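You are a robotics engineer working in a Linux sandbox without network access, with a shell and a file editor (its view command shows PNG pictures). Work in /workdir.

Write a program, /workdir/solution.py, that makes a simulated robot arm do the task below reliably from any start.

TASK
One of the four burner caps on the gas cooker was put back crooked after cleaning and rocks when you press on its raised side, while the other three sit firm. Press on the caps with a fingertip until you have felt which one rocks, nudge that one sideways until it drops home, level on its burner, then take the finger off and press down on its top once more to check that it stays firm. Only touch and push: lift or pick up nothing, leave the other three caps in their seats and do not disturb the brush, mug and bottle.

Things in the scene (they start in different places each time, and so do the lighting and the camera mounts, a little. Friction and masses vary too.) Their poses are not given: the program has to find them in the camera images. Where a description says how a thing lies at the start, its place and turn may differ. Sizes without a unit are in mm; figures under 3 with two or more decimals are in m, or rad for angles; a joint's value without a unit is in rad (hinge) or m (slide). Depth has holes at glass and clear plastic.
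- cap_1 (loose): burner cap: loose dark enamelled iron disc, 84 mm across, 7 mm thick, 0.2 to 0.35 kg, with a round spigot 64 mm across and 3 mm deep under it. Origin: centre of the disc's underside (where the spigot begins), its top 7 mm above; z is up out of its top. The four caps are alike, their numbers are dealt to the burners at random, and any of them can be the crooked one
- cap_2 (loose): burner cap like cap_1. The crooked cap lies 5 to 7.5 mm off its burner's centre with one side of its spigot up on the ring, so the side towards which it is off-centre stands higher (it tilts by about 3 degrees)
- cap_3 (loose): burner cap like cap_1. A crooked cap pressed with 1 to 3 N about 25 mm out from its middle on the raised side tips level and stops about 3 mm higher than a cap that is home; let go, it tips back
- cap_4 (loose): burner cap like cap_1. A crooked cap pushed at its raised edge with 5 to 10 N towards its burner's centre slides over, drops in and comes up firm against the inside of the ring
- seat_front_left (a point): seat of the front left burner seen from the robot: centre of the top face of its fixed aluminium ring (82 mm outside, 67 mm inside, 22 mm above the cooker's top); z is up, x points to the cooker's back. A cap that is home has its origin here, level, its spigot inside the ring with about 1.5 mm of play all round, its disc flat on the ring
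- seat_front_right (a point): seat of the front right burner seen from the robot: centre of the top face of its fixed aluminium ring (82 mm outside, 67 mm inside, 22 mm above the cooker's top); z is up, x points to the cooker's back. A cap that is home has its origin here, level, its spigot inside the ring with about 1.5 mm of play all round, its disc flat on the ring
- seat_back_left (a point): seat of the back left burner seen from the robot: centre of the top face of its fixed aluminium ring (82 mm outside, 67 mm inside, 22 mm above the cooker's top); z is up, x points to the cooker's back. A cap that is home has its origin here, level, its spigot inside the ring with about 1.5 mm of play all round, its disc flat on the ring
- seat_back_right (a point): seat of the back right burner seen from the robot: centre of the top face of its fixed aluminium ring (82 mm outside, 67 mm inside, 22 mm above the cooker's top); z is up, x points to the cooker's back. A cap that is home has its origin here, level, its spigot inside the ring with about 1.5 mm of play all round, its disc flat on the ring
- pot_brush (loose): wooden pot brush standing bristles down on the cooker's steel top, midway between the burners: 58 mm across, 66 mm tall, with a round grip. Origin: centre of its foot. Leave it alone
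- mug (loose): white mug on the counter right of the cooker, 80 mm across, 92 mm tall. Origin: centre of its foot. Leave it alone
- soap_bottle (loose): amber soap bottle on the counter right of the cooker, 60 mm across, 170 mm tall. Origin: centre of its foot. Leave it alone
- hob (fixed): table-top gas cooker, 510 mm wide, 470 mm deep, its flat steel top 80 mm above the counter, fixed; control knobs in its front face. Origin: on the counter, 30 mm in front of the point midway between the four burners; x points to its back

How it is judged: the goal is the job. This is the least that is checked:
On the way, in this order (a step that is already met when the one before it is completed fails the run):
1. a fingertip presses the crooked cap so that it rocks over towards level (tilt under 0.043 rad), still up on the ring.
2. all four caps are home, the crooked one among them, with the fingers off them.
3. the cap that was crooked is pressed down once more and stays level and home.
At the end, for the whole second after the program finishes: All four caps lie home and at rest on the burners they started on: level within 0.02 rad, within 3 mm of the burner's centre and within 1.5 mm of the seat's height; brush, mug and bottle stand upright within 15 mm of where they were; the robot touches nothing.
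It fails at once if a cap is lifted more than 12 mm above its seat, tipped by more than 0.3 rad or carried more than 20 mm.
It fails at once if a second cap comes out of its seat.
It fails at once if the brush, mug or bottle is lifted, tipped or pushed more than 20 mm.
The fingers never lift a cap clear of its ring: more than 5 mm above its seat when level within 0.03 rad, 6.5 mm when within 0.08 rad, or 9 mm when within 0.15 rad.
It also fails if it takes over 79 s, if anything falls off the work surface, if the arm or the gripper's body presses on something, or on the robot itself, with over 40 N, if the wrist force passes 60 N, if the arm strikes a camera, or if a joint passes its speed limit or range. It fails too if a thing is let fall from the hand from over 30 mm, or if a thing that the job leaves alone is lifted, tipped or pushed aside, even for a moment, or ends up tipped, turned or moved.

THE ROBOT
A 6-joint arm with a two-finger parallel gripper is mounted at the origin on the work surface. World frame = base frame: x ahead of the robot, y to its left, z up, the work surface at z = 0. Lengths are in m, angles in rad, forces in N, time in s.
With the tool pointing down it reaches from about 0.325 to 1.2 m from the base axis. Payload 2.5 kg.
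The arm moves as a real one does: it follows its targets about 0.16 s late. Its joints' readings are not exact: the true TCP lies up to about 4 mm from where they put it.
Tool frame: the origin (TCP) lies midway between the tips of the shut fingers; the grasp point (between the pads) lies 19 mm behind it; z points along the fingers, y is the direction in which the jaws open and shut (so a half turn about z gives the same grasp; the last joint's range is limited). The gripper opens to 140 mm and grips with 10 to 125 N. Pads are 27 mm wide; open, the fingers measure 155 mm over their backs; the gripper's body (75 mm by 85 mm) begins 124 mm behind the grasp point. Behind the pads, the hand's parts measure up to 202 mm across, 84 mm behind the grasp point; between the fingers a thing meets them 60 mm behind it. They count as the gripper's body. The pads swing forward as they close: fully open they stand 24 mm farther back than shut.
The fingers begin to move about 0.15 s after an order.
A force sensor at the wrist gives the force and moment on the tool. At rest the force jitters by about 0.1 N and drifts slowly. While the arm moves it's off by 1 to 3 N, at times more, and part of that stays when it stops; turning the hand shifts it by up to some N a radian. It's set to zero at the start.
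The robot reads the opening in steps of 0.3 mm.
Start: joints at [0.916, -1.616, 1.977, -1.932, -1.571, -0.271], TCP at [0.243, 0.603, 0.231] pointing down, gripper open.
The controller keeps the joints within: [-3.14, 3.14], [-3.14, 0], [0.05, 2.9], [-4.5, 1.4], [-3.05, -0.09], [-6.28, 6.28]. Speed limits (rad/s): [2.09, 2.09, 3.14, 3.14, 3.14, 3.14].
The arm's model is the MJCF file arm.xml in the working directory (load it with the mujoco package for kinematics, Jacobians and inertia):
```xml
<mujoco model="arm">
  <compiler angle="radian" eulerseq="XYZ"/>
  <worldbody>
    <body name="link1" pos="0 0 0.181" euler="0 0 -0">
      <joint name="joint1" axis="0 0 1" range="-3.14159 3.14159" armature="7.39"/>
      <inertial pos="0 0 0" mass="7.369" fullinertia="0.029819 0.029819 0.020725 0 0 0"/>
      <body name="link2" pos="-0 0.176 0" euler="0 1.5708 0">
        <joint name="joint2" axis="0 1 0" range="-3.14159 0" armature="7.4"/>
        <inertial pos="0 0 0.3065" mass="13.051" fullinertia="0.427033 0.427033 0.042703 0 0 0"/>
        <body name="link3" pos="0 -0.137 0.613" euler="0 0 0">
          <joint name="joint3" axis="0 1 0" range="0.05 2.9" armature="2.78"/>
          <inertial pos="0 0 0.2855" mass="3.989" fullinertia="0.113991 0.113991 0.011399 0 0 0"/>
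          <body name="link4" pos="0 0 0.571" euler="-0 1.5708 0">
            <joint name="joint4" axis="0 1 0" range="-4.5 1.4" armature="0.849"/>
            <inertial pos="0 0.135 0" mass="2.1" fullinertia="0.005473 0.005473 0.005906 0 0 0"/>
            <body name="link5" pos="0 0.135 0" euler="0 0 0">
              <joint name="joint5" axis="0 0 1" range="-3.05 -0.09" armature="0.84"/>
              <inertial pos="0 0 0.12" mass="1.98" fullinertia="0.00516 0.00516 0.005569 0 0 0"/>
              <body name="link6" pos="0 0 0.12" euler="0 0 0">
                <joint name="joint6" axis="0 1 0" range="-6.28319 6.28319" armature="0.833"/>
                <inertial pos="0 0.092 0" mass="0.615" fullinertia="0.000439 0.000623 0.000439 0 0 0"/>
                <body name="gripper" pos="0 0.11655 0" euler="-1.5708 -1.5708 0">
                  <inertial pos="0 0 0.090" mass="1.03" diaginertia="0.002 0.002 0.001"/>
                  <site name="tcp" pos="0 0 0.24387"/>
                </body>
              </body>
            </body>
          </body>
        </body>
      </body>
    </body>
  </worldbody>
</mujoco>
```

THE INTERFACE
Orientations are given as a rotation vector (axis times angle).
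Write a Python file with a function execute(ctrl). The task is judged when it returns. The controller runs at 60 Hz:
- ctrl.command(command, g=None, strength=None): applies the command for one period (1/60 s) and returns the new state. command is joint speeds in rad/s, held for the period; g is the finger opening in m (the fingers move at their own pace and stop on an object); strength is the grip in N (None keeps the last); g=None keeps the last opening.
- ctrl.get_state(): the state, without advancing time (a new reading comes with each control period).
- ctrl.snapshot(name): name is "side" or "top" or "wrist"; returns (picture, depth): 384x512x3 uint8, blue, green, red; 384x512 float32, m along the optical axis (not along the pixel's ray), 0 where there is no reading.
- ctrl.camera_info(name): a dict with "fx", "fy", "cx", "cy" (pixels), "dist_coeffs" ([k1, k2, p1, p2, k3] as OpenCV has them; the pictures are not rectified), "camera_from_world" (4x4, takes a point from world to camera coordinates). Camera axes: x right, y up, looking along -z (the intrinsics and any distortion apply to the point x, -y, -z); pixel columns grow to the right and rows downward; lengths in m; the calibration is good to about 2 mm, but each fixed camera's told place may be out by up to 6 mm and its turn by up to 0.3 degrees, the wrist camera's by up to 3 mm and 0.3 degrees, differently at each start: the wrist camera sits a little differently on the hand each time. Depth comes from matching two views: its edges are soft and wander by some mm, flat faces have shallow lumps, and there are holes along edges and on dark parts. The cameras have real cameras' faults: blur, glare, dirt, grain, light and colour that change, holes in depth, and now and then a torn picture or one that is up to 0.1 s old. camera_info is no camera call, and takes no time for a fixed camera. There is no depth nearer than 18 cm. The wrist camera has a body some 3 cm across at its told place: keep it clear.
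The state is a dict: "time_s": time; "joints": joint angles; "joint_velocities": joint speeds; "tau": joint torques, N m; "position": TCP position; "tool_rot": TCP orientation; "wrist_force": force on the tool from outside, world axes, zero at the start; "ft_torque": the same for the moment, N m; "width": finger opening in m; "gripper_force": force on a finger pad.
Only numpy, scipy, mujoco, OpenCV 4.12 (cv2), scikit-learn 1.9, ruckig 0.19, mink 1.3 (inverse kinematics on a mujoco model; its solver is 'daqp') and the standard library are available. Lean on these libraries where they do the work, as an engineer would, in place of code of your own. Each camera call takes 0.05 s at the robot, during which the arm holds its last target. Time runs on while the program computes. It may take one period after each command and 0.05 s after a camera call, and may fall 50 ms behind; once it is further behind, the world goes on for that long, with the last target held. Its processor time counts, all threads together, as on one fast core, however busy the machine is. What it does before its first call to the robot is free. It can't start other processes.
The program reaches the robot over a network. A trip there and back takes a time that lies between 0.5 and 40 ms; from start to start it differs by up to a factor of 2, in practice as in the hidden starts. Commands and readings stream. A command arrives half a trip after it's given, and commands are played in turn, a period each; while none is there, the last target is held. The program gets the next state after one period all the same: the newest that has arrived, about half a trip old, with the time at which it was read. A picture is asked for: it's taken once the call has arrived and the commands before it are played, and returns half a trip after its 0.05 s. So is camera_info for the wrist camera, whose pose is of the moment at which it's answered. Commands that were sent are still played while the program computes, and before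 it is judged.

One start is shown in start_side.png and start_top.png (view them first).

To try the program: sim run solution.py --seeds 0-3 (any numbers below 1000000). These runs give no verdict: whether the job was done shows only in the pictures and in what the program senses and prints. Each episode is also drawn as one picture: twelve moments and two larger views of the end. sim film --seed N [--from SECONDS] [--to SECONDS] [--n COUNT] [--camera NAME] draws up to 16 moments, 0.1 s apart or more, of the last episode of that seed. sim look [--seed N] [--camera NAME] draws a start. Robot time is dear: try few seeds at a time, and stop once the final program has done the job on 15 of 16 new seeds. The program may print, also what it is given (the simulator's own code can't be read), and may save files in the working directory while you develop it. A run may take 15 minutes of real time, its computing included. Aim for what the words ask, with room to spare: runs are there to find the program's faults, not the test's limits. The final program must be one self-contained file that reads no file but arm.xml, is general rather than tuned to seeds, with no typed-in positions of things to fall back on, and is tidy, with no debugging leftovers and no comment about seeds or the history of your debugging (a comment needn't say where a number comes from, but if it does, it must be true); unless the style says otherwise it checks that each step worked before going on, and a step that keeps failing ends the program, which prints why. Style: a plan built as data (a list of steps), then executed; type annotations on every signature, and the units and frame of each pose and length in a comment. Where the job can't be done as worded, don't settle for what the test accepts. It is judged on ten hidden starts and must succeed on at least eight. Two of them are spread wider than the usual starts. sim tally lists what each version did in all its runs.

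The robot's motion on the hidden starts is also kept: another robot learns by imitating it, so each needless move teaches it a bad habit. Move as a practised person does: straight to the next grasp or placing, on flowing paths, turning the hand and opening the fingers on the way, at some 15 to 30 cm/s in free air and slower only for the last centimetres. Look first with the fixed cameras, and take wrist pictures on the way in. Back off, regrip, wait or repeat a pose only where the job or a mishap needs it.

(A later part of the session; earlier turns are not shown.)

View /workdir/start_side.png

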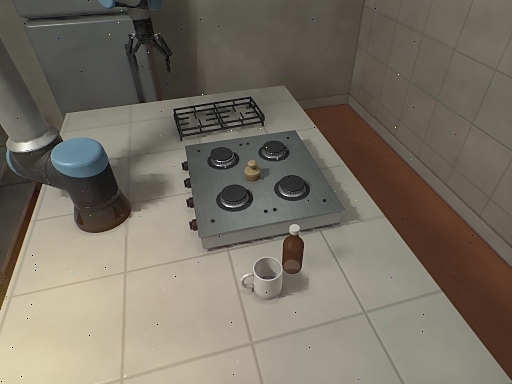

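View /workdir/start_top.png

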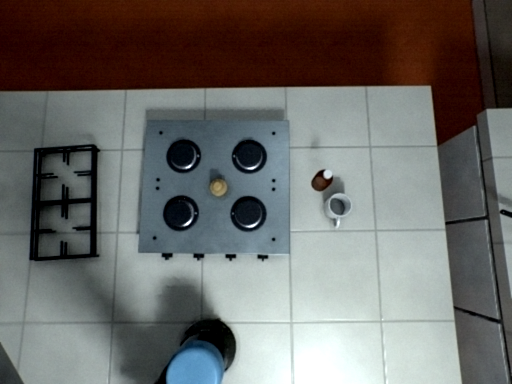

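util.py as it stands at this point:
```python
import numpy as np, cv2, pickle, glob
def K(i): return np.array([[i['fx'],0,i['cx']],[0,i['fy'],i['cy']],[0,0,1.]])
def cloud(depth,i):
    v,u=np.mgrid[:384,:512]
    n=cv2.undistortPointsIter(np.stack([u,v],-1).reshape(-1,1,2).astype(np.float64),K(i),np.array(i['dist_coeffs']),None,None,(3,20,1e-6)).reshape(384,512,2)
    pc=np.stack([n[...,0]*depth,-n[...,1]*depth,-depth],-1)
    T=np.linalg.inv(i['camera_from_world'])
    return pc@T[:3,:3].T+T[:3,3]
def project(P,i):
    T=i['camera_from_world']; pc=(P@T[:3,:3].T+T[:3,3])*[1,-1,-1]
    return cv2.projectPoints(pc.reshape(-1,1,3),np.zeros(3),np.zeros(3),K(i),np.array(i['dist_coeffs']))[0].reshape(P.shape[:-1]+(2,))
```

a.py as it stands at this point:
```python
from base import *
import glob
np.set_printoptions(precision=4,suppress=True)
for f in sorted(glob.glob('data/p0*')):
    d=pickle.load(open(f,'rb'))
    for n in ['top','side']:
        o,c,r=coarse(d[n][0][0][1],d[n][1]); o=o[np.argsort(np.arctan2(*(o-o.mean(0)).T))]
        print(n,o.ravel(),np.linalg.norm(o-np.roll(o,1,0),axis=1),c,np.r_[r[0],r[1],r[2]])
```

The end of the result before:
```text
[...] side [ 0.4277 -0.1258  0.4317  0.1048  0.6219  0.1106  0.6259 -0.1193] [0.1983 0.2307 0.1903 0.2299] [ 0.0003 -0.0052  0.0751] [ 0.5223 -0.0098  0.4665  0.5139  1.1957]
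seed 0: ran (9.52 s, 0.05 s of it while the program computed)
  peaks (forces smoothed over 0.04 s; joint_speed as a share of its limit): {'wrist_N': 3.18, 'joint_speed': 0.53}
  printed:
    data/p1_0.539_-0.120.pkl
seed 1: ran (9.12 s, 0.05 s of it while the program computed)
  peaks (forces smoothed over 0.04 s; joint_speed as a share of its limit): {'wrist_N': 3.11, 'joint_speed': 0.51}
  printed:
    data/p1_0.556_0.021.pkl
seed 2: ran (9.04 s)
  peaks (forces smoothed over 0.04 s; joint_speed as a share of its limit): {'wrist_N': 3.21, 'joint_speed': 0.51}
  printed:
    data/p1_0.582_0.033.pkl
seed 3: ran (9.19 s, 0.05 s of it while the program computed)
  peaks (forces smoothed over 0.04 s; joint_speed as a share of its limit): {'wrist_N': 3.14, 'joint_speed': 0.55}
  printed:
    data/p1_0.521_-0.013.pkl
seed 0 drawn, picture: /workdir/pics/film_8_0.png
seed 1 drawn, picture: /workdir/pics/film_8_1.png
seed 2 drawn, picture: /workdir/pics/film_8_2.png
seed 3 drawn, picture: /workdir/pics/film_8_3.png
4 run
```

```bash
cd /workdir; cat > a.py <<'E'
from util import *
rows=[]
for f in sorted(glob.glob('data/p1*')):
    d=pickle.load(open(f,'rb'))
    (im,dep),i,s=d['w'][1]
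    P=cloud(dep,i)
    h=cv2.applyColorMap(np.clip((P[...,2]-0.07)/0.05*255,0,255).astype(np.uint8),cv2.COLORMAP_JET); h[dep==0]=0
    rows.append(np.hstack([d['w'][0][0][0],im,h,d['w'][2][0][0]]))
cv2.imwrite('pics/a.png',np.vstack(rows))
E
python a.py
```

View /workdir/pics/a.png

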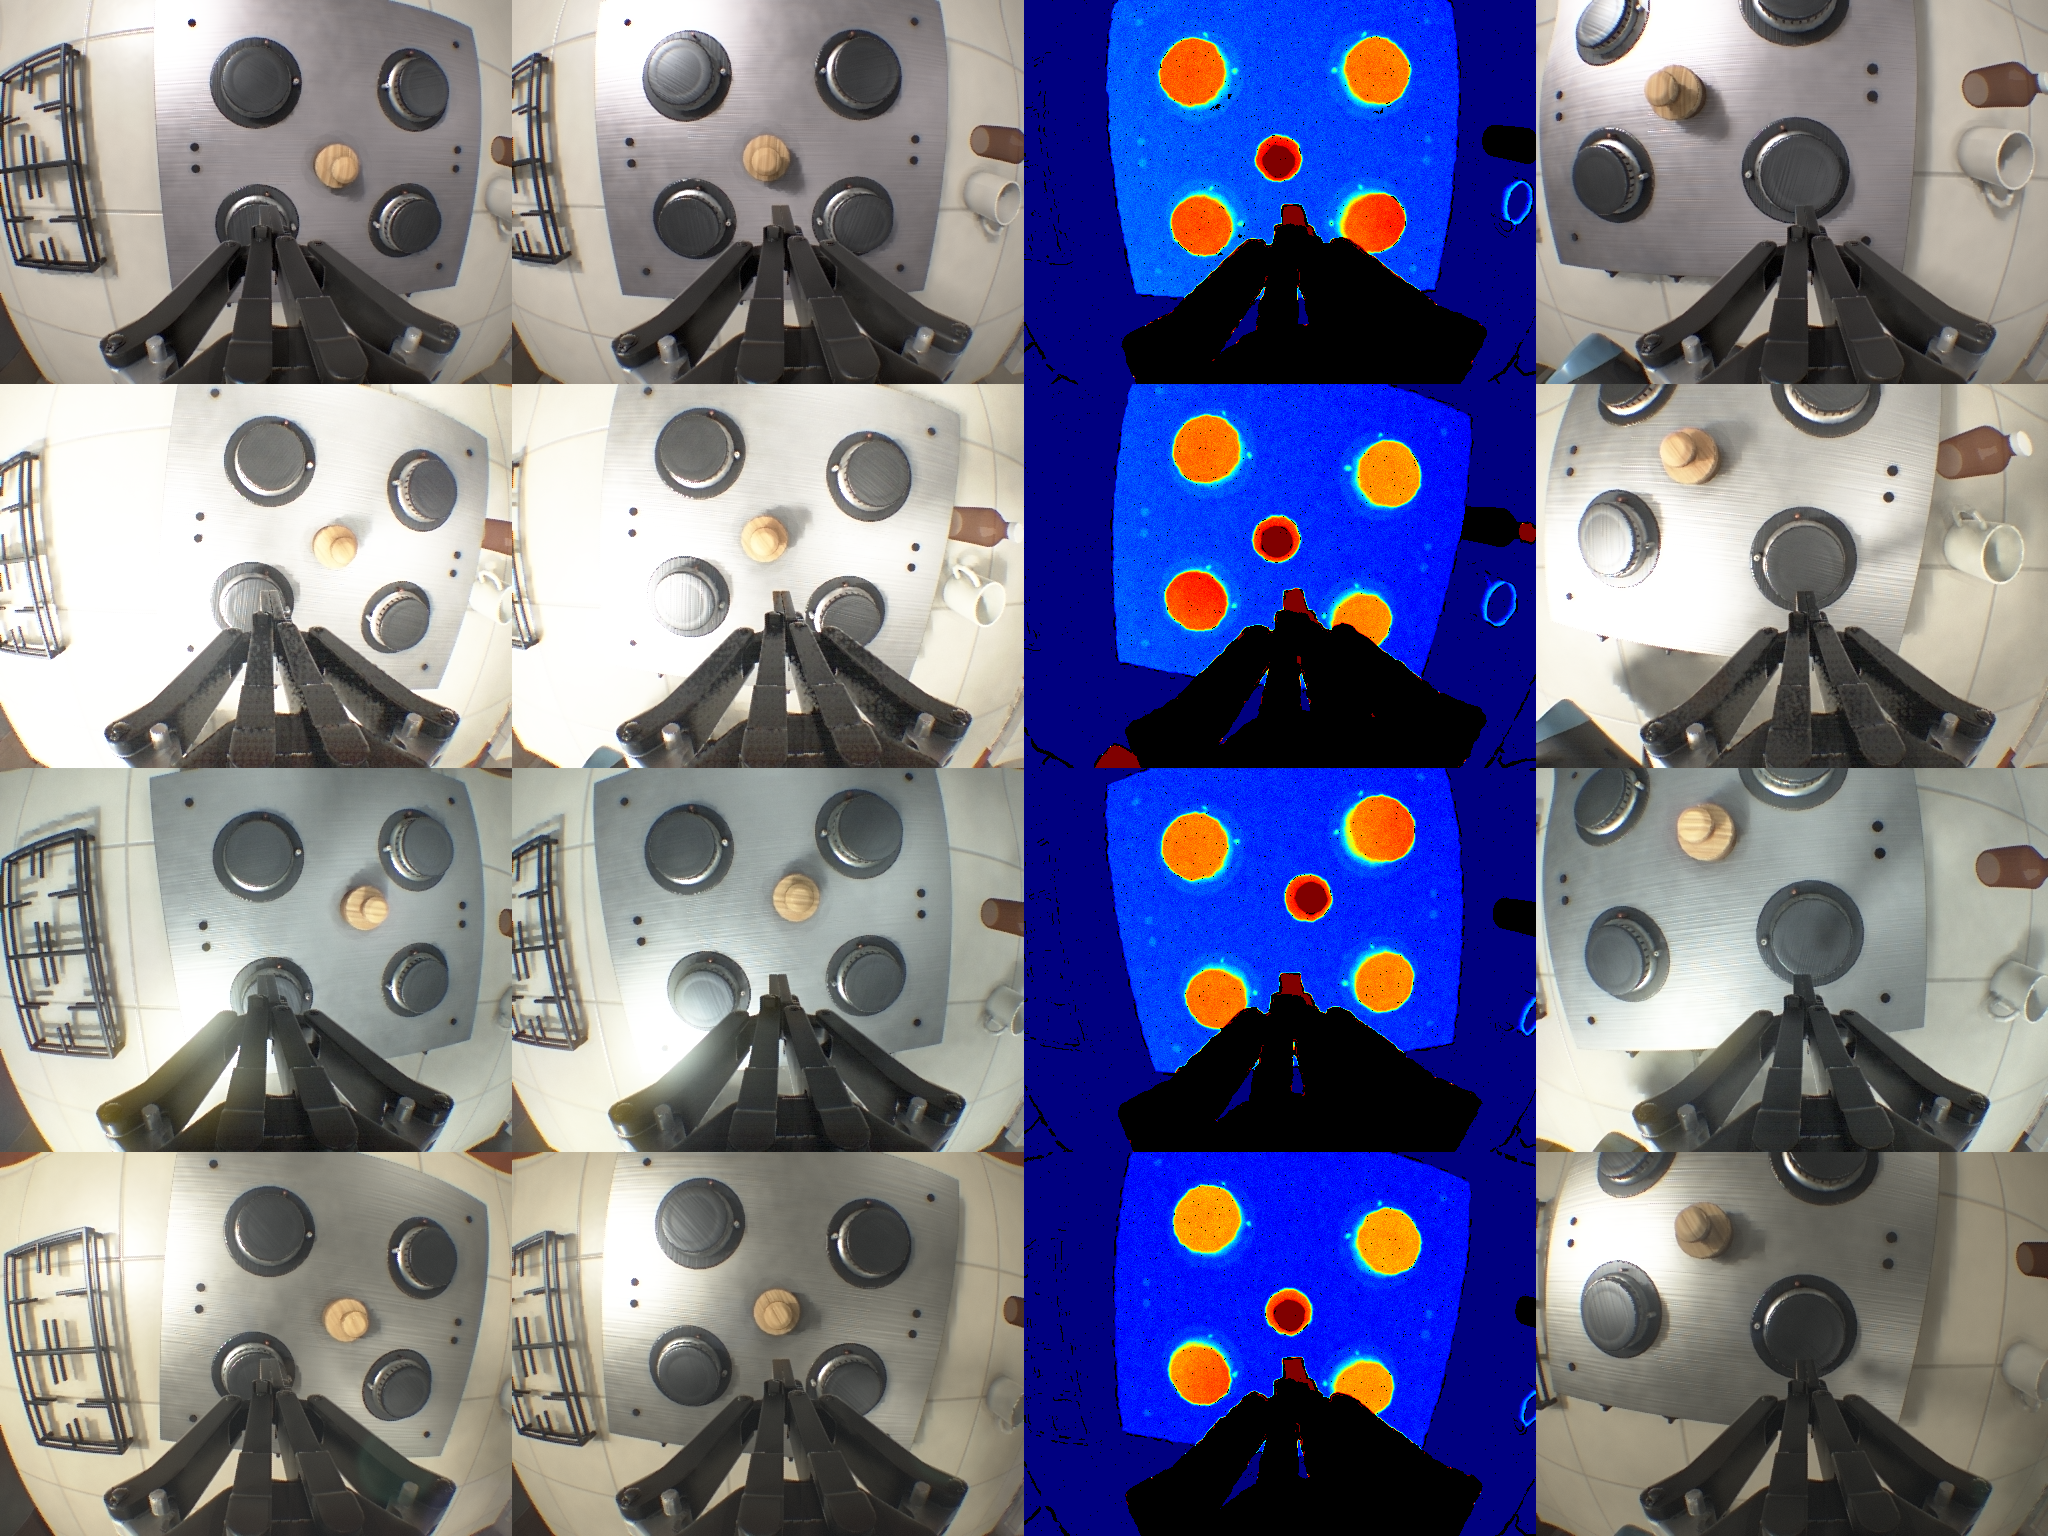

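```bash
cd /workdir; cat > a.py <<'E'
from util import *
np.set_printoptions(precision=1,suppress=True,linewidth=200)
def plane(Q,tols):
    S=Q
    for t in tols:
        c=np.linalg.lstsq(np.c_[S[:,:2],np.ones(len(S))],S[:,2],rcond=None)[0]; r=Q[:,2]-Q[:,:2]@c[:2]-c[2]; S=Q[abs(r)<t]
    return c,r[abs(r)<t].std()
for f in sorted(glob.glob('data/p1*')):
    d=pickle.load(open(f,'rb')); print(f); caps=d['caps']; m=caps.mean(0)
    for (im,dep),i,*s in [d['top'],d['side']]+d['w']:
        P=cloud(dep,i)[dep>0]
        dist=np.linalg.norm(P[:,None,:2]-caps,axis=2)
        c,sd=plane(P[(dist.min(1)>0.07)&(dist.min(1)<0.11)&(abs(P[:,2]-0.08)<0.015)],[.005,.003,.003])
        P[:,2]-=P[:,:2]@c[:2]+c[2]
        out='z%.1f sl%5.1f %5.1f sd%.1f'%((m@c[:2]+c[2])*1e3,c[0]*1e3,c[1]*1e3,sd*1e3)
        for k in range(4):
            Q=P[(dist[:,k]<0.06)&(P[:,2]>0.022)&(P[:,2]<0.042)]
            if len(Q)<150: out+=' |'+' '*42; continue
            ce=np.array(cv2.minEnclosingCircle(Q[:,:2].astype(np.float32))[0]); 
            Q=Q-np.r_[ce,0]; Q=Q[np.hypot(Q[:,0],Q[:,1])<0.034]
            p,sd=plane(Q,[.004,.003,.003])
            out+=' | %4d %5.1f %5.1f h%4.1f t%4.0f a%5.0f sd%.1f  '%(len(Q),*(ce-caps[k])*1e3,p[2]*1e3,np.hypot(*p[:2])*1e3,np.degrees(np.arctan2(p[1],p[0])),sd*1e3)
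        print(out)
d=pickle.load(open(sorted(glob.glob('data/p1*'))[0],'rb'))
(im,dep),i,s=d['w'][2]
P=cloud(dep,i)
h=cv2.applyColorMap(np.clip((P[...,2]-0.075)/0.045*255,0,255).astype(np.uint8),cv2.COLORMAP_JET); h[dep==0]=0
cv2.imwrite('pics/a.png',np.vstack([cv2.resize(x[100:260,20:340],None,fx=4,fy=4,interpolation=cv2.INTER_CUBIC) for x in (im,h)]))
from scipy.spatial.transform import Rotation as R
for f in sorted(glob.glob('data/p1*')):
    d=pickle.load(open(f,'rb'))
    for (im,dep),i,s in d['w'][:3]:
        P=(cloud(dep,i)[dep>0]-s['position'])@R.from_rotvec(s['tool_rot']).as_matrix()
        Q=P[(P[:,2]>-0.03)&(P[:,2]<0.01)&(abs(P[:,0])<0.03)&(abs(P[:,1])<0.03)]
        print(len(Q),np.percentile(Q,[2,50,98],axis=0).T.ravel()*1e3, s['width'],s['gripper_force'])
E
python a.py
```

View /workdir/pics/a.png

View /workdir/pics/film_8_0.png

```text
data/p1_0.521_-0.013.pkl
z83.0 sl -1.6  -4.7 sd1.6 |  250  -0.3   1.6 h31.1 t  40 a -127 sd1.6   |  297   0.6  -1.4 h31.9 t  58 a -165 sd1.5   |  277   0.0   0.1 h29.4 t 113 a -128 sd1.6   |  268  -4.5   1.8 h28.5 t  45 a  -10 sd1.6  
z75.2 sl -3.5  -7.0 sd1.6 |  203   7.0   2.6 h30.4 t  35 a  -29 sd1.3   |  113   7.7   3.0 h26.3 t 107 a -168 sd1.5   |  116   1.9  -1.4 h26.6 t  75 a  -90 sd1.2   |  186   4.0   4.5 h32.0 t  71 a  157 sd1.4  
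z79.4 sl -3.3   4.7 sd0.8 | 1347  -4.5   2.3 h31.4 t  53 a  -70 sd0.8   |  379  -4.2   2.2 h30.5 t  55 a -127 sd0.8   | 2388   0.2   1.0 h29.1 t   1 a   80 sd0.8   | 1555  -3.2   4.5 h28.9 t   5 a  172 sd0.8  
z79.9 sl -2.7   5.0 sd0.8 | 1780  -7.7   2.8 h31.1 t  59 a  -69 sd0.8   | 1693  -4.6  -5.1 h28.9 t  13 a   21 sd0.8   | 2306   0.8   0.1 h29.1 t   3 a   33 sd0.8   | 2226  -2.2   3.4 h28.9 t   2 a  179 sd0.8  
z80.6 sl -1.4   5.5 sd0.8 | 3180  -8.0   1.3 h31.2 t  56 a  -67 sd0.7   | 1992   6.4   4.5 h29.0 t   1 a   41 sd0.7   | 1115   2.6  -0.2 h29.2 t   3 a -109 sd0.8   | 1086 -22.2   3.0 h28.9 t  53 a    2 sd1.0  
z79.3 sl -3.3   4.7 sd0.8 | 1911  -4.9   1.7 h31.3 t  54 a  -72 sd0.8   | 3145  -5.8  -0.2 h29.1 t   7 a   17 sd0.8   |  763 -24.9  -0.6 h29.2 t  68 a    4 sd1.1   |  913  -4.0   2.9 h28.9 t   7 a   91 sd0.8  
z79.0 sl -3.1   4.4 sd0.7 |  586   3.8   4.5 h31.6 t  42 a -102 sd0.8   |   69  25.1  22.7 h39.9 t 341 a   99 sd0.7   | 3134  -8.6   2.9 h29.2 t   4 a  -26 sd0.7   | 1821  -4.8   3.7 h28.9 t   2 a  131 sd0.7  
z80.1 sl -2.2   5.0 sd0.7 |   75  25.5  23.4 h32.6 t  17 a  138 sd0.9   |  796  -2.2  -3.9 h29.0 t   5 a  -12 sd0.7   | 2007   2.2   1.9 h29.0 t   2 a  118 sd0.7   | 3033  -9.7   0.4 h28.9 t   8 a   39 sd0.7  
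data/p1_0.539_-0.120.pkl
z83.5 sl  0.5   3.3 sd1.6 |  296  -1.4  -0.4 h28.5 t  58 a   -6 sd1.5   |  328  -0.8  -0.9 h30.5 t  36 a  -20 sd1.6   |  297  -4.0   2.4 h28.4 t  31 a -136 sd1.6   |  273   0.7  -1.5 h29.3 t  58 a   12 sd1.6  
z76.2 sl -3.3   5.4 sd1.6 |  240  -8.4   0.2 h30.3 t  75 a  -35 sd1.3   |  143  -2.5   0.5 h30.0 t  65 a  -69 sd1.5   |  147 -12.3   7.5 h27.9 t  20 a   50 sd1.4   |  226   0.8   3.4 h28.8 t  21 a  110 sd1.4  
z77.9 sl -2.0   6.7 sd0.8 | 1291  -9.6  -1.9 h29.3 t   6 a  136 sd0.8   |  746 -15.8  -3.6 h31.6 t  76 a  -62 sd0.8   | 2366  -6.9   1.0 h29.1 t   2 a   18 sd0.8   | 1478  -7.9   0.4 h29.1 t   3 a  142 sd0.8  
z78.6 sl -1.5   7.2 sd0.8 |  948 -16.7   7.4 h29.3 t   4 a  153 sd0.8   | 1849  -5.4  -2.9 h31.3 t  55 a  -41 sd0.7   | 2339  -6.1   0.2 h29.1 t   4 a -158 sd0.8   | 2130  -6.4  -0.7 h29.1 t   0 a   56 sd0.8  
z79.5 sl -0.5   7.4 sd0.8 | 3071 -12.1  -2.1 h29.3 t   4 a -131 sd0.7   | 2136  -4.2  -2.9 h31.3 t  57 a  -35 sd0.7   |  739 -19.0   3.4 h29.1 t  22 a    2 sd0.9   | 1606 -17.6  -1.3 h29.2 t  22 a   -0 sd0.9  
z78.0 sl -2.3   6.8 sd0.8 | 1736 -11.6  -1.7 h29.1 t   3 a   42 sd0.7   | 3112 -11.0  -6.2 h31.3 t  57 a  -41 sd0.7   | 1647 -18.2  -1.1 h29.1 t  15 a   10 sd0.9   | 1196  -8.8  -0.9 h29.1 t   8 a  -38 sd0.8  
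z77.6 sl -2.3   6.7 sd0.7 |                                           |  404   9.9   0.6 h32.4 t  64 a  -79 sd0.8   | 3150  -9.1   1.1 h29.1 t   4 a -136 sd0.7   | 1736  -7.6   0.1 h29.1 t   1 a   14 sd0.7  
z79.0 sl -1.7   7.1 sd0.7 |  438   6.8   1.3 h29.5 t  45 a -127 sd0.8   | 1121  -6.3  -2.6 h31.1 t  61 a  -41 sd0.7   | 2120  -4.4   2.1 h29.0 t   4 a   -6 sd0.8   | 3109 -10.3  -0.8 h29.1 t   3 a -134 sd0.7  
data/p1_0.556_0.021.pkl
z75.3 sl -0.6   6.7 sd1.6 |  301  -0.9  -0.6 h28.7 t  38 a   17 sd1.7   |  303  -0.5  -0.8 h29.7 t  49 a   13 sd1.7   |  250  -0.3   0.9 h29.4 t  53 a  -47 sd1.6   |  195  -0.0   1.0 h30.4 t  29 a  -47 sd1.7  
z77.4 sl -6.8   1.3 sd1.6 |  188   6.9 -15.3 h28.0 t  81 a  -73 sd1.3   |  129   9.1 -11.7 h29.0 t  52 a  161 sd1.4   |  118   4.9 -15.4 h27.1 t  23 a -134 sd1.3   |  156  -0.4 -12.1 h31.5 t  91 a  -59 sd1.4  
z78.1 sl -3.3   3.5 sd0.8 | 1272   0.2  -7.9 h29.1 t   6 a   14 sd0.8   |   32  -3.9  -4.5 h66.9 t1171 a  128 sd1.4   | 2369   3.5  -7.9 h29.0 t   2 a  111 sd0.8   | 1551  -2.9  -8.5 h31.2 t  54 a  -75 sd0.8  
z78.5 sl -2.7   3.9 sd0.8 | 1685  -6.5  -1.4 h29.0 t   7 a   11 sd0.8   | 1616  -5.4  -3.7 h29.0 t   6 a   -6 sd0.8   | 2301   3.7  -7.5 h29.0 t   0 a  -10 sd0.8   | 2217  -2.0  -8.8 h31.2 t  54 a  -82 sd0.9  
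z79.1 sl -1.6   4.1 sd0.8 | 3197  -5.3 -10.1 h29.1 t   3 a   75 sd0.7   | 2089   5.9  -6.9 h29.1 t   1 a  136 sd0.7   | 1413   6.1  -8.0 h28.9 t   2 a  -96 sd0.8   |  806 -25.3  -8.5 h30.6 t  75 a  -49 sd1.1  
z78.2 sl -3.1   3.4 sd0.8 | 1792   2.1  -9.7 h29.0 t   1 a   28 sd0.7   | 3052  -7.0  -4.0 h29.1 t   6 a    8 sd0.7   |  727 -22.5  -8.3 h29.0 t  61 a   -8 sd1.1   |  523  -6.5 -15.1 h31.2 t  48 a  -85 sd0.9  
z77.8 sl -3.4   3.3 sd0.8 | 1011  -4.7   3.0 h29.0 t  10 a  -61 sd0.7   |  232  33.0   9.9 h28.9 t  61 a -117 sd0.9   | 3050  -7.6  -3.1 h29.0 t   5 a   -1 sd0.8   | 1843  -2.0  -7.8 h31.2 t  55 a  -72 sd0.8  
z78.5 sl -2.2   3.7 sd0.7 |  226  33.5   2.9 h28.8 t  45 a -175 sd1.0   |  408   9.8  -4.0 h29.4 t  17 a -135 sd0.7   | 2022   3.8  -5.7 h29.0 t   1 a   96 sd0.7   | 3111  -9.4  -4.7 h31.0 t  57 a  -74 sd0.7  
data/p1_0.582_0.033.pkl
z85.2 sl  5.3   1.0 sd1.6 |  237  -1.3  -1.8 h29.2 t  79 a   52 sd1.7   |  311  -1.4  -0.2 h31.4 t  47 a  -61 sd1.6   |  260  -1.4  -0.7 h28.6 t  66 a -174 sd1.7   |  242  -2.2   0.7 h27.7 t  43 a -160 sd1.6  
z82.1 sl  3.8   1.5 sd1.5 |  176  -3.2   7.3 h30.7 t  30 a  122 sd1.4   |  102  -6.4   0.4 h32.3 t  67 a -100 sd1.4   |  111   2.9  -0.6 h30.9 t  19 a  -18 sd1.5   |  160  -9.0   2.7 h28.3 t  86 a -104 sd1.3  
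z77.0 sl -1.7  -0.2 sd0.8 | 1285 -11.3  -1.1 h29.1 t   4 a  118 sd0.8   |  697 -16.1   0.8 h31.8 t  86 a -122 sd0.8   | 2343  -6.8  -1.5 h29.1 t   2 a -169 sd0.8   | 1479 -12.2  -2.7 h29.2 t   1 a  136 sd0.8  
z77.1 sl -1.3   0.4 sd0.8 | 1279 -12.4   0.8 h29.2 t   4 a  166 sd0.8   | 1826 -11.3  -1.4 h31.3 t  57 a -116 sd0.7   | 2301  -4.9  -2.0 h29.1 t   4 a  164 sd0.8   | 2147 -11.0  -3.2 h29.0 t   5 a  -29 sd0.8  
z77.5 sl -0.6   0.7 sd0.8 | 3043 -11.7  -1.8 h29.1 t   3 a  105 sd0.7   | 2088 -10.6  -3.5 h31.3 t  56 a -120 sd0.7   |  839 -15.0   1.4 h29.2 t  17 a  -13 sd0.9   | 1526 -19.6  -4.6 h29.0 t  10 a   16 sd0.9  
z77.2 sl -1.9  -0.4 sd0.8 | 1770 -10.0  -3.6 h29.1 t   5 a  138 sd0.7   | 3028 -14.3  -1.8 h31.3 t  57 a -117 sd0.8   | 1623 -18.9  -3.2 h29.1 t  13 a   -2 sd0.9   | 1166 -10.3  -4.6 h29.0 t   6 a  113 sd0.8  
z76.7 sl -1.5  -0.3 sd0.7 |                                           |  303  10.4   8.5 h35.1 t 433 a -121 sd1.4   | 3050 -11.8   1.5 h29.1 t   2 a   14 sd0.7   | 1752  -9.6  -2.0 h29.0 t   2 a  129 sd0.7  
z76.8 sl -1.1   0.4 sd0.7 |  320   6.8   5.0 h30.0 t  77 a -140 sd0.9   | 1115 -11.7  -0.3 h31.2 t  61 a -117 sd0.6   | 2088  -5.0   0.6 h29.1 t   1 a  147 sd0.7   | 3008 -13.7  -0.7 h29.1 t   2 a   56 sd0.8  
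196 [ -9.4  13.   13.9 -13.9  -0.7  15.9 -29.5 -19.6   0.6] 0.0 0.0
186 [ -4.3  12.8  13.4  -8.2  -1.5  13.6 -29.8 -18.9   4.6] 0.0 0.0
204 [-14.4  12.5  13.6  -8.8  -0.8  21.4 -29.5 -17.5   8.4] 0.0 0.0
213 [-15.6  10.8  11.6 -16.4   0.5  16.9 -29.6 -18.3   6.1] 0.0 0.0
203 [ -9.2  10.9  12.1  -6.9   1.   14.5 -29.6 -18.9   7.5] 0.0 0.0
210 [-10.2  10.9  12.2  -8.1   0.5  13.5 -29.7 -18.6   7.6] 0.0 0.0
210 [ -2.2  10.8  11.5  -9.9  -2.5  10.2 -29.4 -18.1   6.5] 0.0 0.0
203 [ -5.2  11.1  11.8  -9.8  -2.    9.7 -28.8 -17.2   3.1] 0.0 0.0
223 [ -9.   11.2  12.2  -9.8  -2.4  15.5 -29.4 -16.4   6.9] 0.0 0.0
204 [-15.2  10.1  11.2 -10.6  -0.2  20.5 -29.4 -16.3   7.6] 0.0 0.0
195 [-11.6  10.4  11.2  -9.   -0.1  12.1 -29.1 -17.2   4.7] 0.0 0.0
212 [ -5.1  10.2  10.9 -10.6  -1.    8.5 -29.7 -15.1   9.2] 0.0 0.0
```

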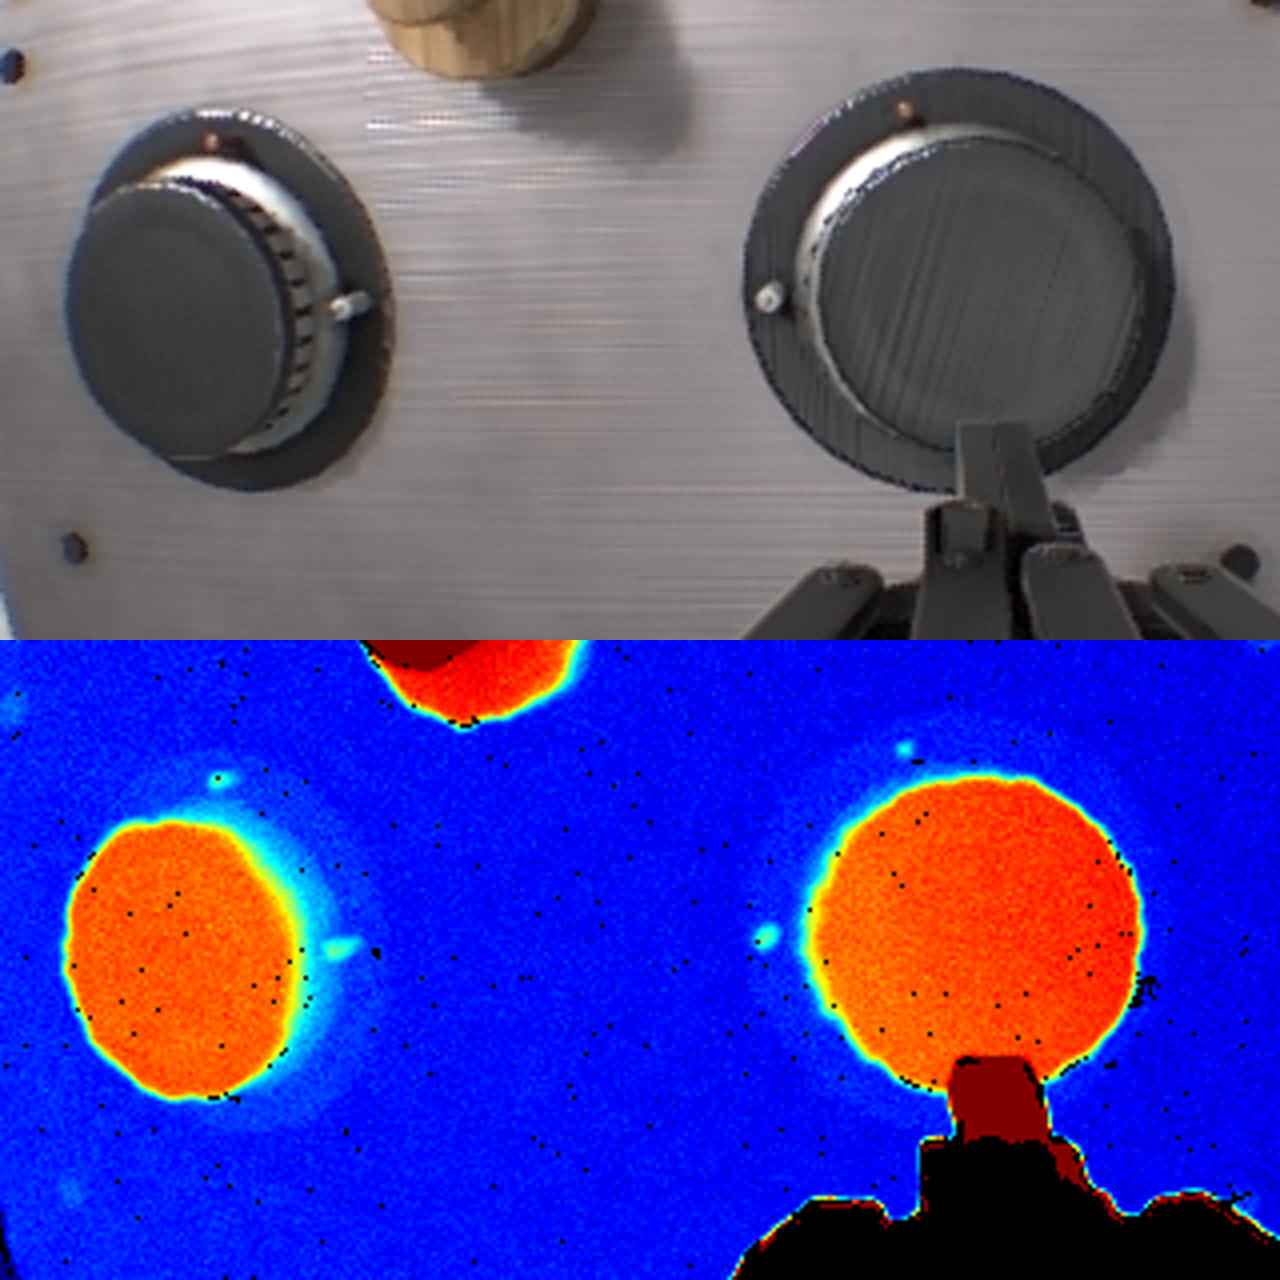

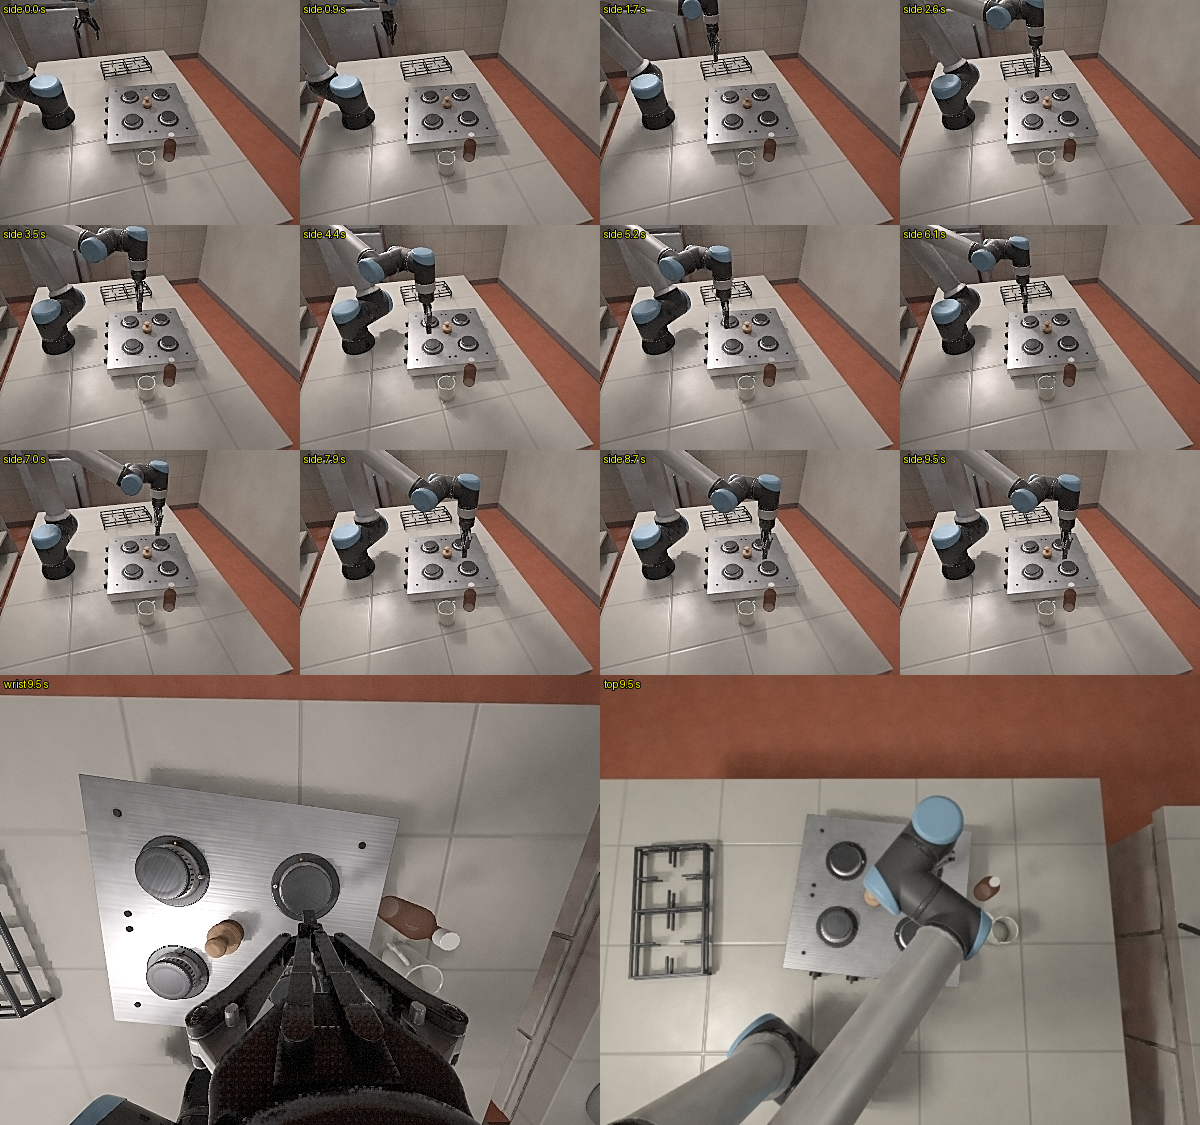

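```bash
cd /workdir; cat base.py > probe2.py; cat >> probe2.py <<'E'
def plane(Q,tols):
    S=Q
    for t in tols:
        c=np.linalg.lstsq(np.c_[S[:,:2],np.ones(len(S))],S[:,2],rcond=None)[0]; r=Q[:,2]-Q[:,:2]@c[:2]-c[2]; S=Q[abs(r)<t]
    return c
def guarded(arm,d,v,F,L):
    f0=np.mean([l[8:11] for l in arm.log[-10:]],0); d=np.array(d,float)
    for k in range(int(L/v*60)):
        arm.step(arm.pose+np.r_[d,0]*v*DT)
        if -(arm.st['wrist_force']-f0)@d>F: break
    print('t',arm.st['time_s'],arm.st['position'],arm.st['wrist_force']-f0)
def execute(ctrl):
    arm=Arm(ctrl); D={}
    for n in ['top']: D[n]=(ctrl.snapshot(n),ctrl.camera_info(n))
    o,c,r=coarse(D['top'][0][1],D['top'][1]); D['caps']=o; D['w']=[]
    def snap(): D['w'].append((ctrl.snapshot('wrist'),ctrl.camera_info('wrist'),ctrl.get_state()))
    m=o.mean(0)
    arm.move([m[0]-0.1,m[1]+0.17,0.24,0]); arm.hold(0.3); snap()
    (im,dep),i,s=D['w'][0]; P=cloud(dep,i)[dep>0]; dist=np.linalg.norm(P[:,None,:2]-o,axis=2)
    c=plane(P[(dist.min(1)>0.07)&(dist.min(1)<0.11)&(abs(P[:,2]-0.08)<0.015)],[.005,.003,.003]); P[:,2]-=P[:,:2]@c[:2]+c[2]; res=[]
    for k in range(4):
        Q=P[(dist[:,k]<0.06)&(P[:,2]>0.025)&(P[:,2]<0.037)]
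        ce=np.array(cv2.minEnclosingCircle(Q[:,:2].astype(np.float32))[0]); Q=Q-np.r_[ce,0]; Q=Q[np.hypot(Q[:,0],Q[:,1])<0.034]
        p=plane(Q,[.004,.003,.003]); res.append((p[2],ce,p[:2]/np.hypot(*p[:2]))); print(ce,p)
    _,ce,u=max(res,key=lambda r:r[0]); yaw=np.arctan2(u[1],u[0])%np.pi-np.pi/2
    at=lambda r,z: np.r_[ce+u*r,z,yaw]
    arm.move(at(.018,.17)); arm.move(at(.018,.14)); arm.hold(.3); snap(); arm.move(at(.018,.119)); arm.hold(.5)
    guarded(arm,[0,0,-1],.002,3,.015); z=arm.st['position'][2]; arm.hold(.5); snap(); guarded(arm,[0,0,1],.002,99,.004)
    arm.move(at(.018,z+.008)); arm.move(at(.06,z+.008)); arm.move(at(.06,z-.0065)); arm.hold(.4)
    guarded(arm,np.r_[-u,0],.005,8,.024); arm.hold(.5); snap(); guarded(arm,np.r_[u,0],.01,99,.006)
    arm.move(arm.pose+[0,0,.015,0]); arm.move(at(.011,z+.008)); arm.hold(.3); snap(); arm.move(at(.011,z+.002))
    guarded(arm,[0,0,-1],.003,3,.015); arm.hold(.5); guarded(arm,[0,0,1],.003,99,.004); arm.move(arm.pose+[0,0,.04,0]); arm.hold(.3); snap()
    D['log']=np.array(arm.log); D['u']=u; D['ce']=ce
    f='data/p2_%.3f_%.3f.pkl'%tuple(m); print(f)
    pickle.dump(D,open(f,'wb'))
E
sim run probe2.py --seeds 0-1
cat >> util.py <<'E'
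def plot(series,w=900,h=300,title='',xl=None,yl=None):
    im=np.full((h,w,3),255,np.uint8)
    X=np.concatenate([s[0] for s in series]);Y=np.concatenate([s[1] for s in series])
    x0,x1=xl or (X.min(),X.max()); y0,y1=yl or (Y.min(),Y.max()+1e-9)
    fx=lambda x:50+(x-x0)/(x1-x0)*(w-60); fy=lambda y:h-20-(y-y0)/(y1-y0)*(h-40)
    def ticks(a,b):
        s=10**np.floor(np.log10((b-a)/5)); s*=[k for k in (1,2,5,10) if (b-a)/(s*k)<=12][0]; return np.arange(np.ceil(a/s)*s,b,s)
    for t in ticks(x0,x1): cv2.line(im,(int(fx(t)),20),(int(fx(t)),h-20),(225,)*3); cv2.putText(im,'%g'%round(t,4),(int(fx(t))-10,h-5),0,.4,(0,0,0))
    for t in ticks(y0,y1): cv2.line(im,(50,int(fy(t))),(w-10,int(fy(t))),(225,)*3); cv2.putText(im,'%g'%round(t,4),(2,int(fy(t))+4),0,.4,(0,0,0))
    for (x,y),c in zip(series,[(0,0,220),(0,150,0),(220,0,0),(0,0,0),(200,0,200),(0,150,200)]*9):
        cv2.polylines(im,[np.clip(np.c_[fx(x),fy(y)],-5000,5000).astype(np.int32)],False,c,1,cv2.LINE_AA)
    cv2.putText(im,title,(60,14),0,.5,(0,0,0)); return im
E
cat > a.py <<'E'
from util import *
cols=[]
for f in sorted(glob.glob('data/p2*')):
    d=pickle.load(open(f,'rb')); L=d['log']; t=L[:,0]; u=d['u']; r=(L[:,5:7]-d['ce'])@u*1e3; rt=(L[:,1:3]-d['ce'])@u*1e3
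    k=np.argmax(r*(t>7)); a=(t<t[k]-1)&(L[:,7]<.1195)&(r<22); b=(t>t[k])&(r<15)&(L[:,7]<.1195); c=(L[:,7]<L[:,7].min()+.001)
    cols.append(np.vstack([plot([(t,L[:,8:10]@u),(t,L[:,8:10]@[-u[1],u[0]]),(t,L[:,10])],title='F'),plot([(t,L[:,3]*1e3),(t,L[:,7]*1e3)],yl=(100,125),title='z'),
      plot([(L[a,7]*1e3,L[a,10]),(L[b,7]*1e3,L[b,10])],title='Fz vs z',yl=(-2,6)),plot([(L[a,3]*1e3,L[a,10]),(L[b,3]*1e3,L[b,10])],title='Fz vs z target'),plot([(r[c],L[c,8:10]@u),(r[c],L[c,10])],title='F vs r')]))
cv2.imwrite('pics/a.png',np.hstack(cols))
E
python a.py
```

View /workdir/pics/a.png

```text
seed 0: ran (26.57 s, 0.06 s of it while the program computed)
  peaks (forces smoothed over 0.04 s; joint_speed as a share of its limit): {'wrist_N': 10.94, 'joint_speed': 0.62}
  printed:
    [ 0.64201641 -0.01826796] [-0.00149293  0.0017919   0.02905947]
    [ 0.6134572  -0.24579997] [-0.00631481 -0.00280958  0.0288956 ]
    [0.44470912 0.00481268] [ 0.04388059 -0.03325145  0.03127509]
    [ 0.41586196 -0.22127709] [0.00186775 0.00227556 0.02901886]
    t 10.625 [ 0.45914726 -0.00610123  0.11045392] [-0.88998221  0.00703758  3.08684415]
    t 13.175 [ 0.45905624 -0.00605746  0.11373239] [ 1.55809025e+00  3.29504435e-03 -4.79953341e+00]
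    t 17.7417 [ 0.48329014 -0.02429341  0.10452227] [ 6.88597198 -4.57941595 -1.05112517]
    t 18.9 [ 0.48546993 -0.02607221  0.10396307] [-9.09837645  5.79497246  0.63193324]
    t 22.5833 [ 0.45349149 -0.00183842  0.10743705] [-1.61430221  0.56950326  4.14998662]
    t 24.4167 [ 0.45347803 -0.00183109  0.11050049] [ 2.39924088 -1.17866485 -7.98090221]
    data/p2_0.539_-0.120.pkl
seed 1: ran (27.98 s, 0.07 s of it while the program computed)
  peaks (forces smoothed over 0.04 s; joint_speed as a share of its limit): {'wrist_N': 10.32, 'joint_speed': 0.36}
  printed:
    [ 0.66881478 -0.09426603] [ 0.01977686 -0.05813275  0.03122187]
    [0.64486068 0.13920735] [0.00057364 0.00183543 0.02892079]
    [ 0.46727979 -0.10897545] [-0.00072621  0.00457797  0.02901126]
    [0.43819976 0.12740363] [ 0.00493107 -0.00488633  0.0290932 ]
    t 11.4917 [ 0.67470758 -0.1113659   0.10953578] [-0.60820685  0.04572928  3.23767116]
    t 14.0417 [ 0.67461278 -0.11130729  0.11276694] [ 1.21629419 -0.03992387 -4.40922832]
    t 19.125 [ 0.68360706 -0.13736138  0.10336742] [ 2.70841201 -7.67190939 -0.96305216]
    t 20.2833 [ 0.68445361 -0.14023241  0.10304245] [-3.93228983 10.11124371  0.54693296]
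    t 24.0 [ 0.67236124 -0.10467982  0.10640582] [-0.91066609  0.85779175  3.65072796]
    t 25.8333 [ 0.67235778 -0.1046802   0.10948265] [ 2.12161218 -0.74436601 -6.20253648]
    data/p2_0.556_0.021.pkl
seed 0 drawn, picture: /workdir/pics/film_10_0.png
seed 1 drawn, picture: /workdir/pics/film_10_1.png
2 run
```

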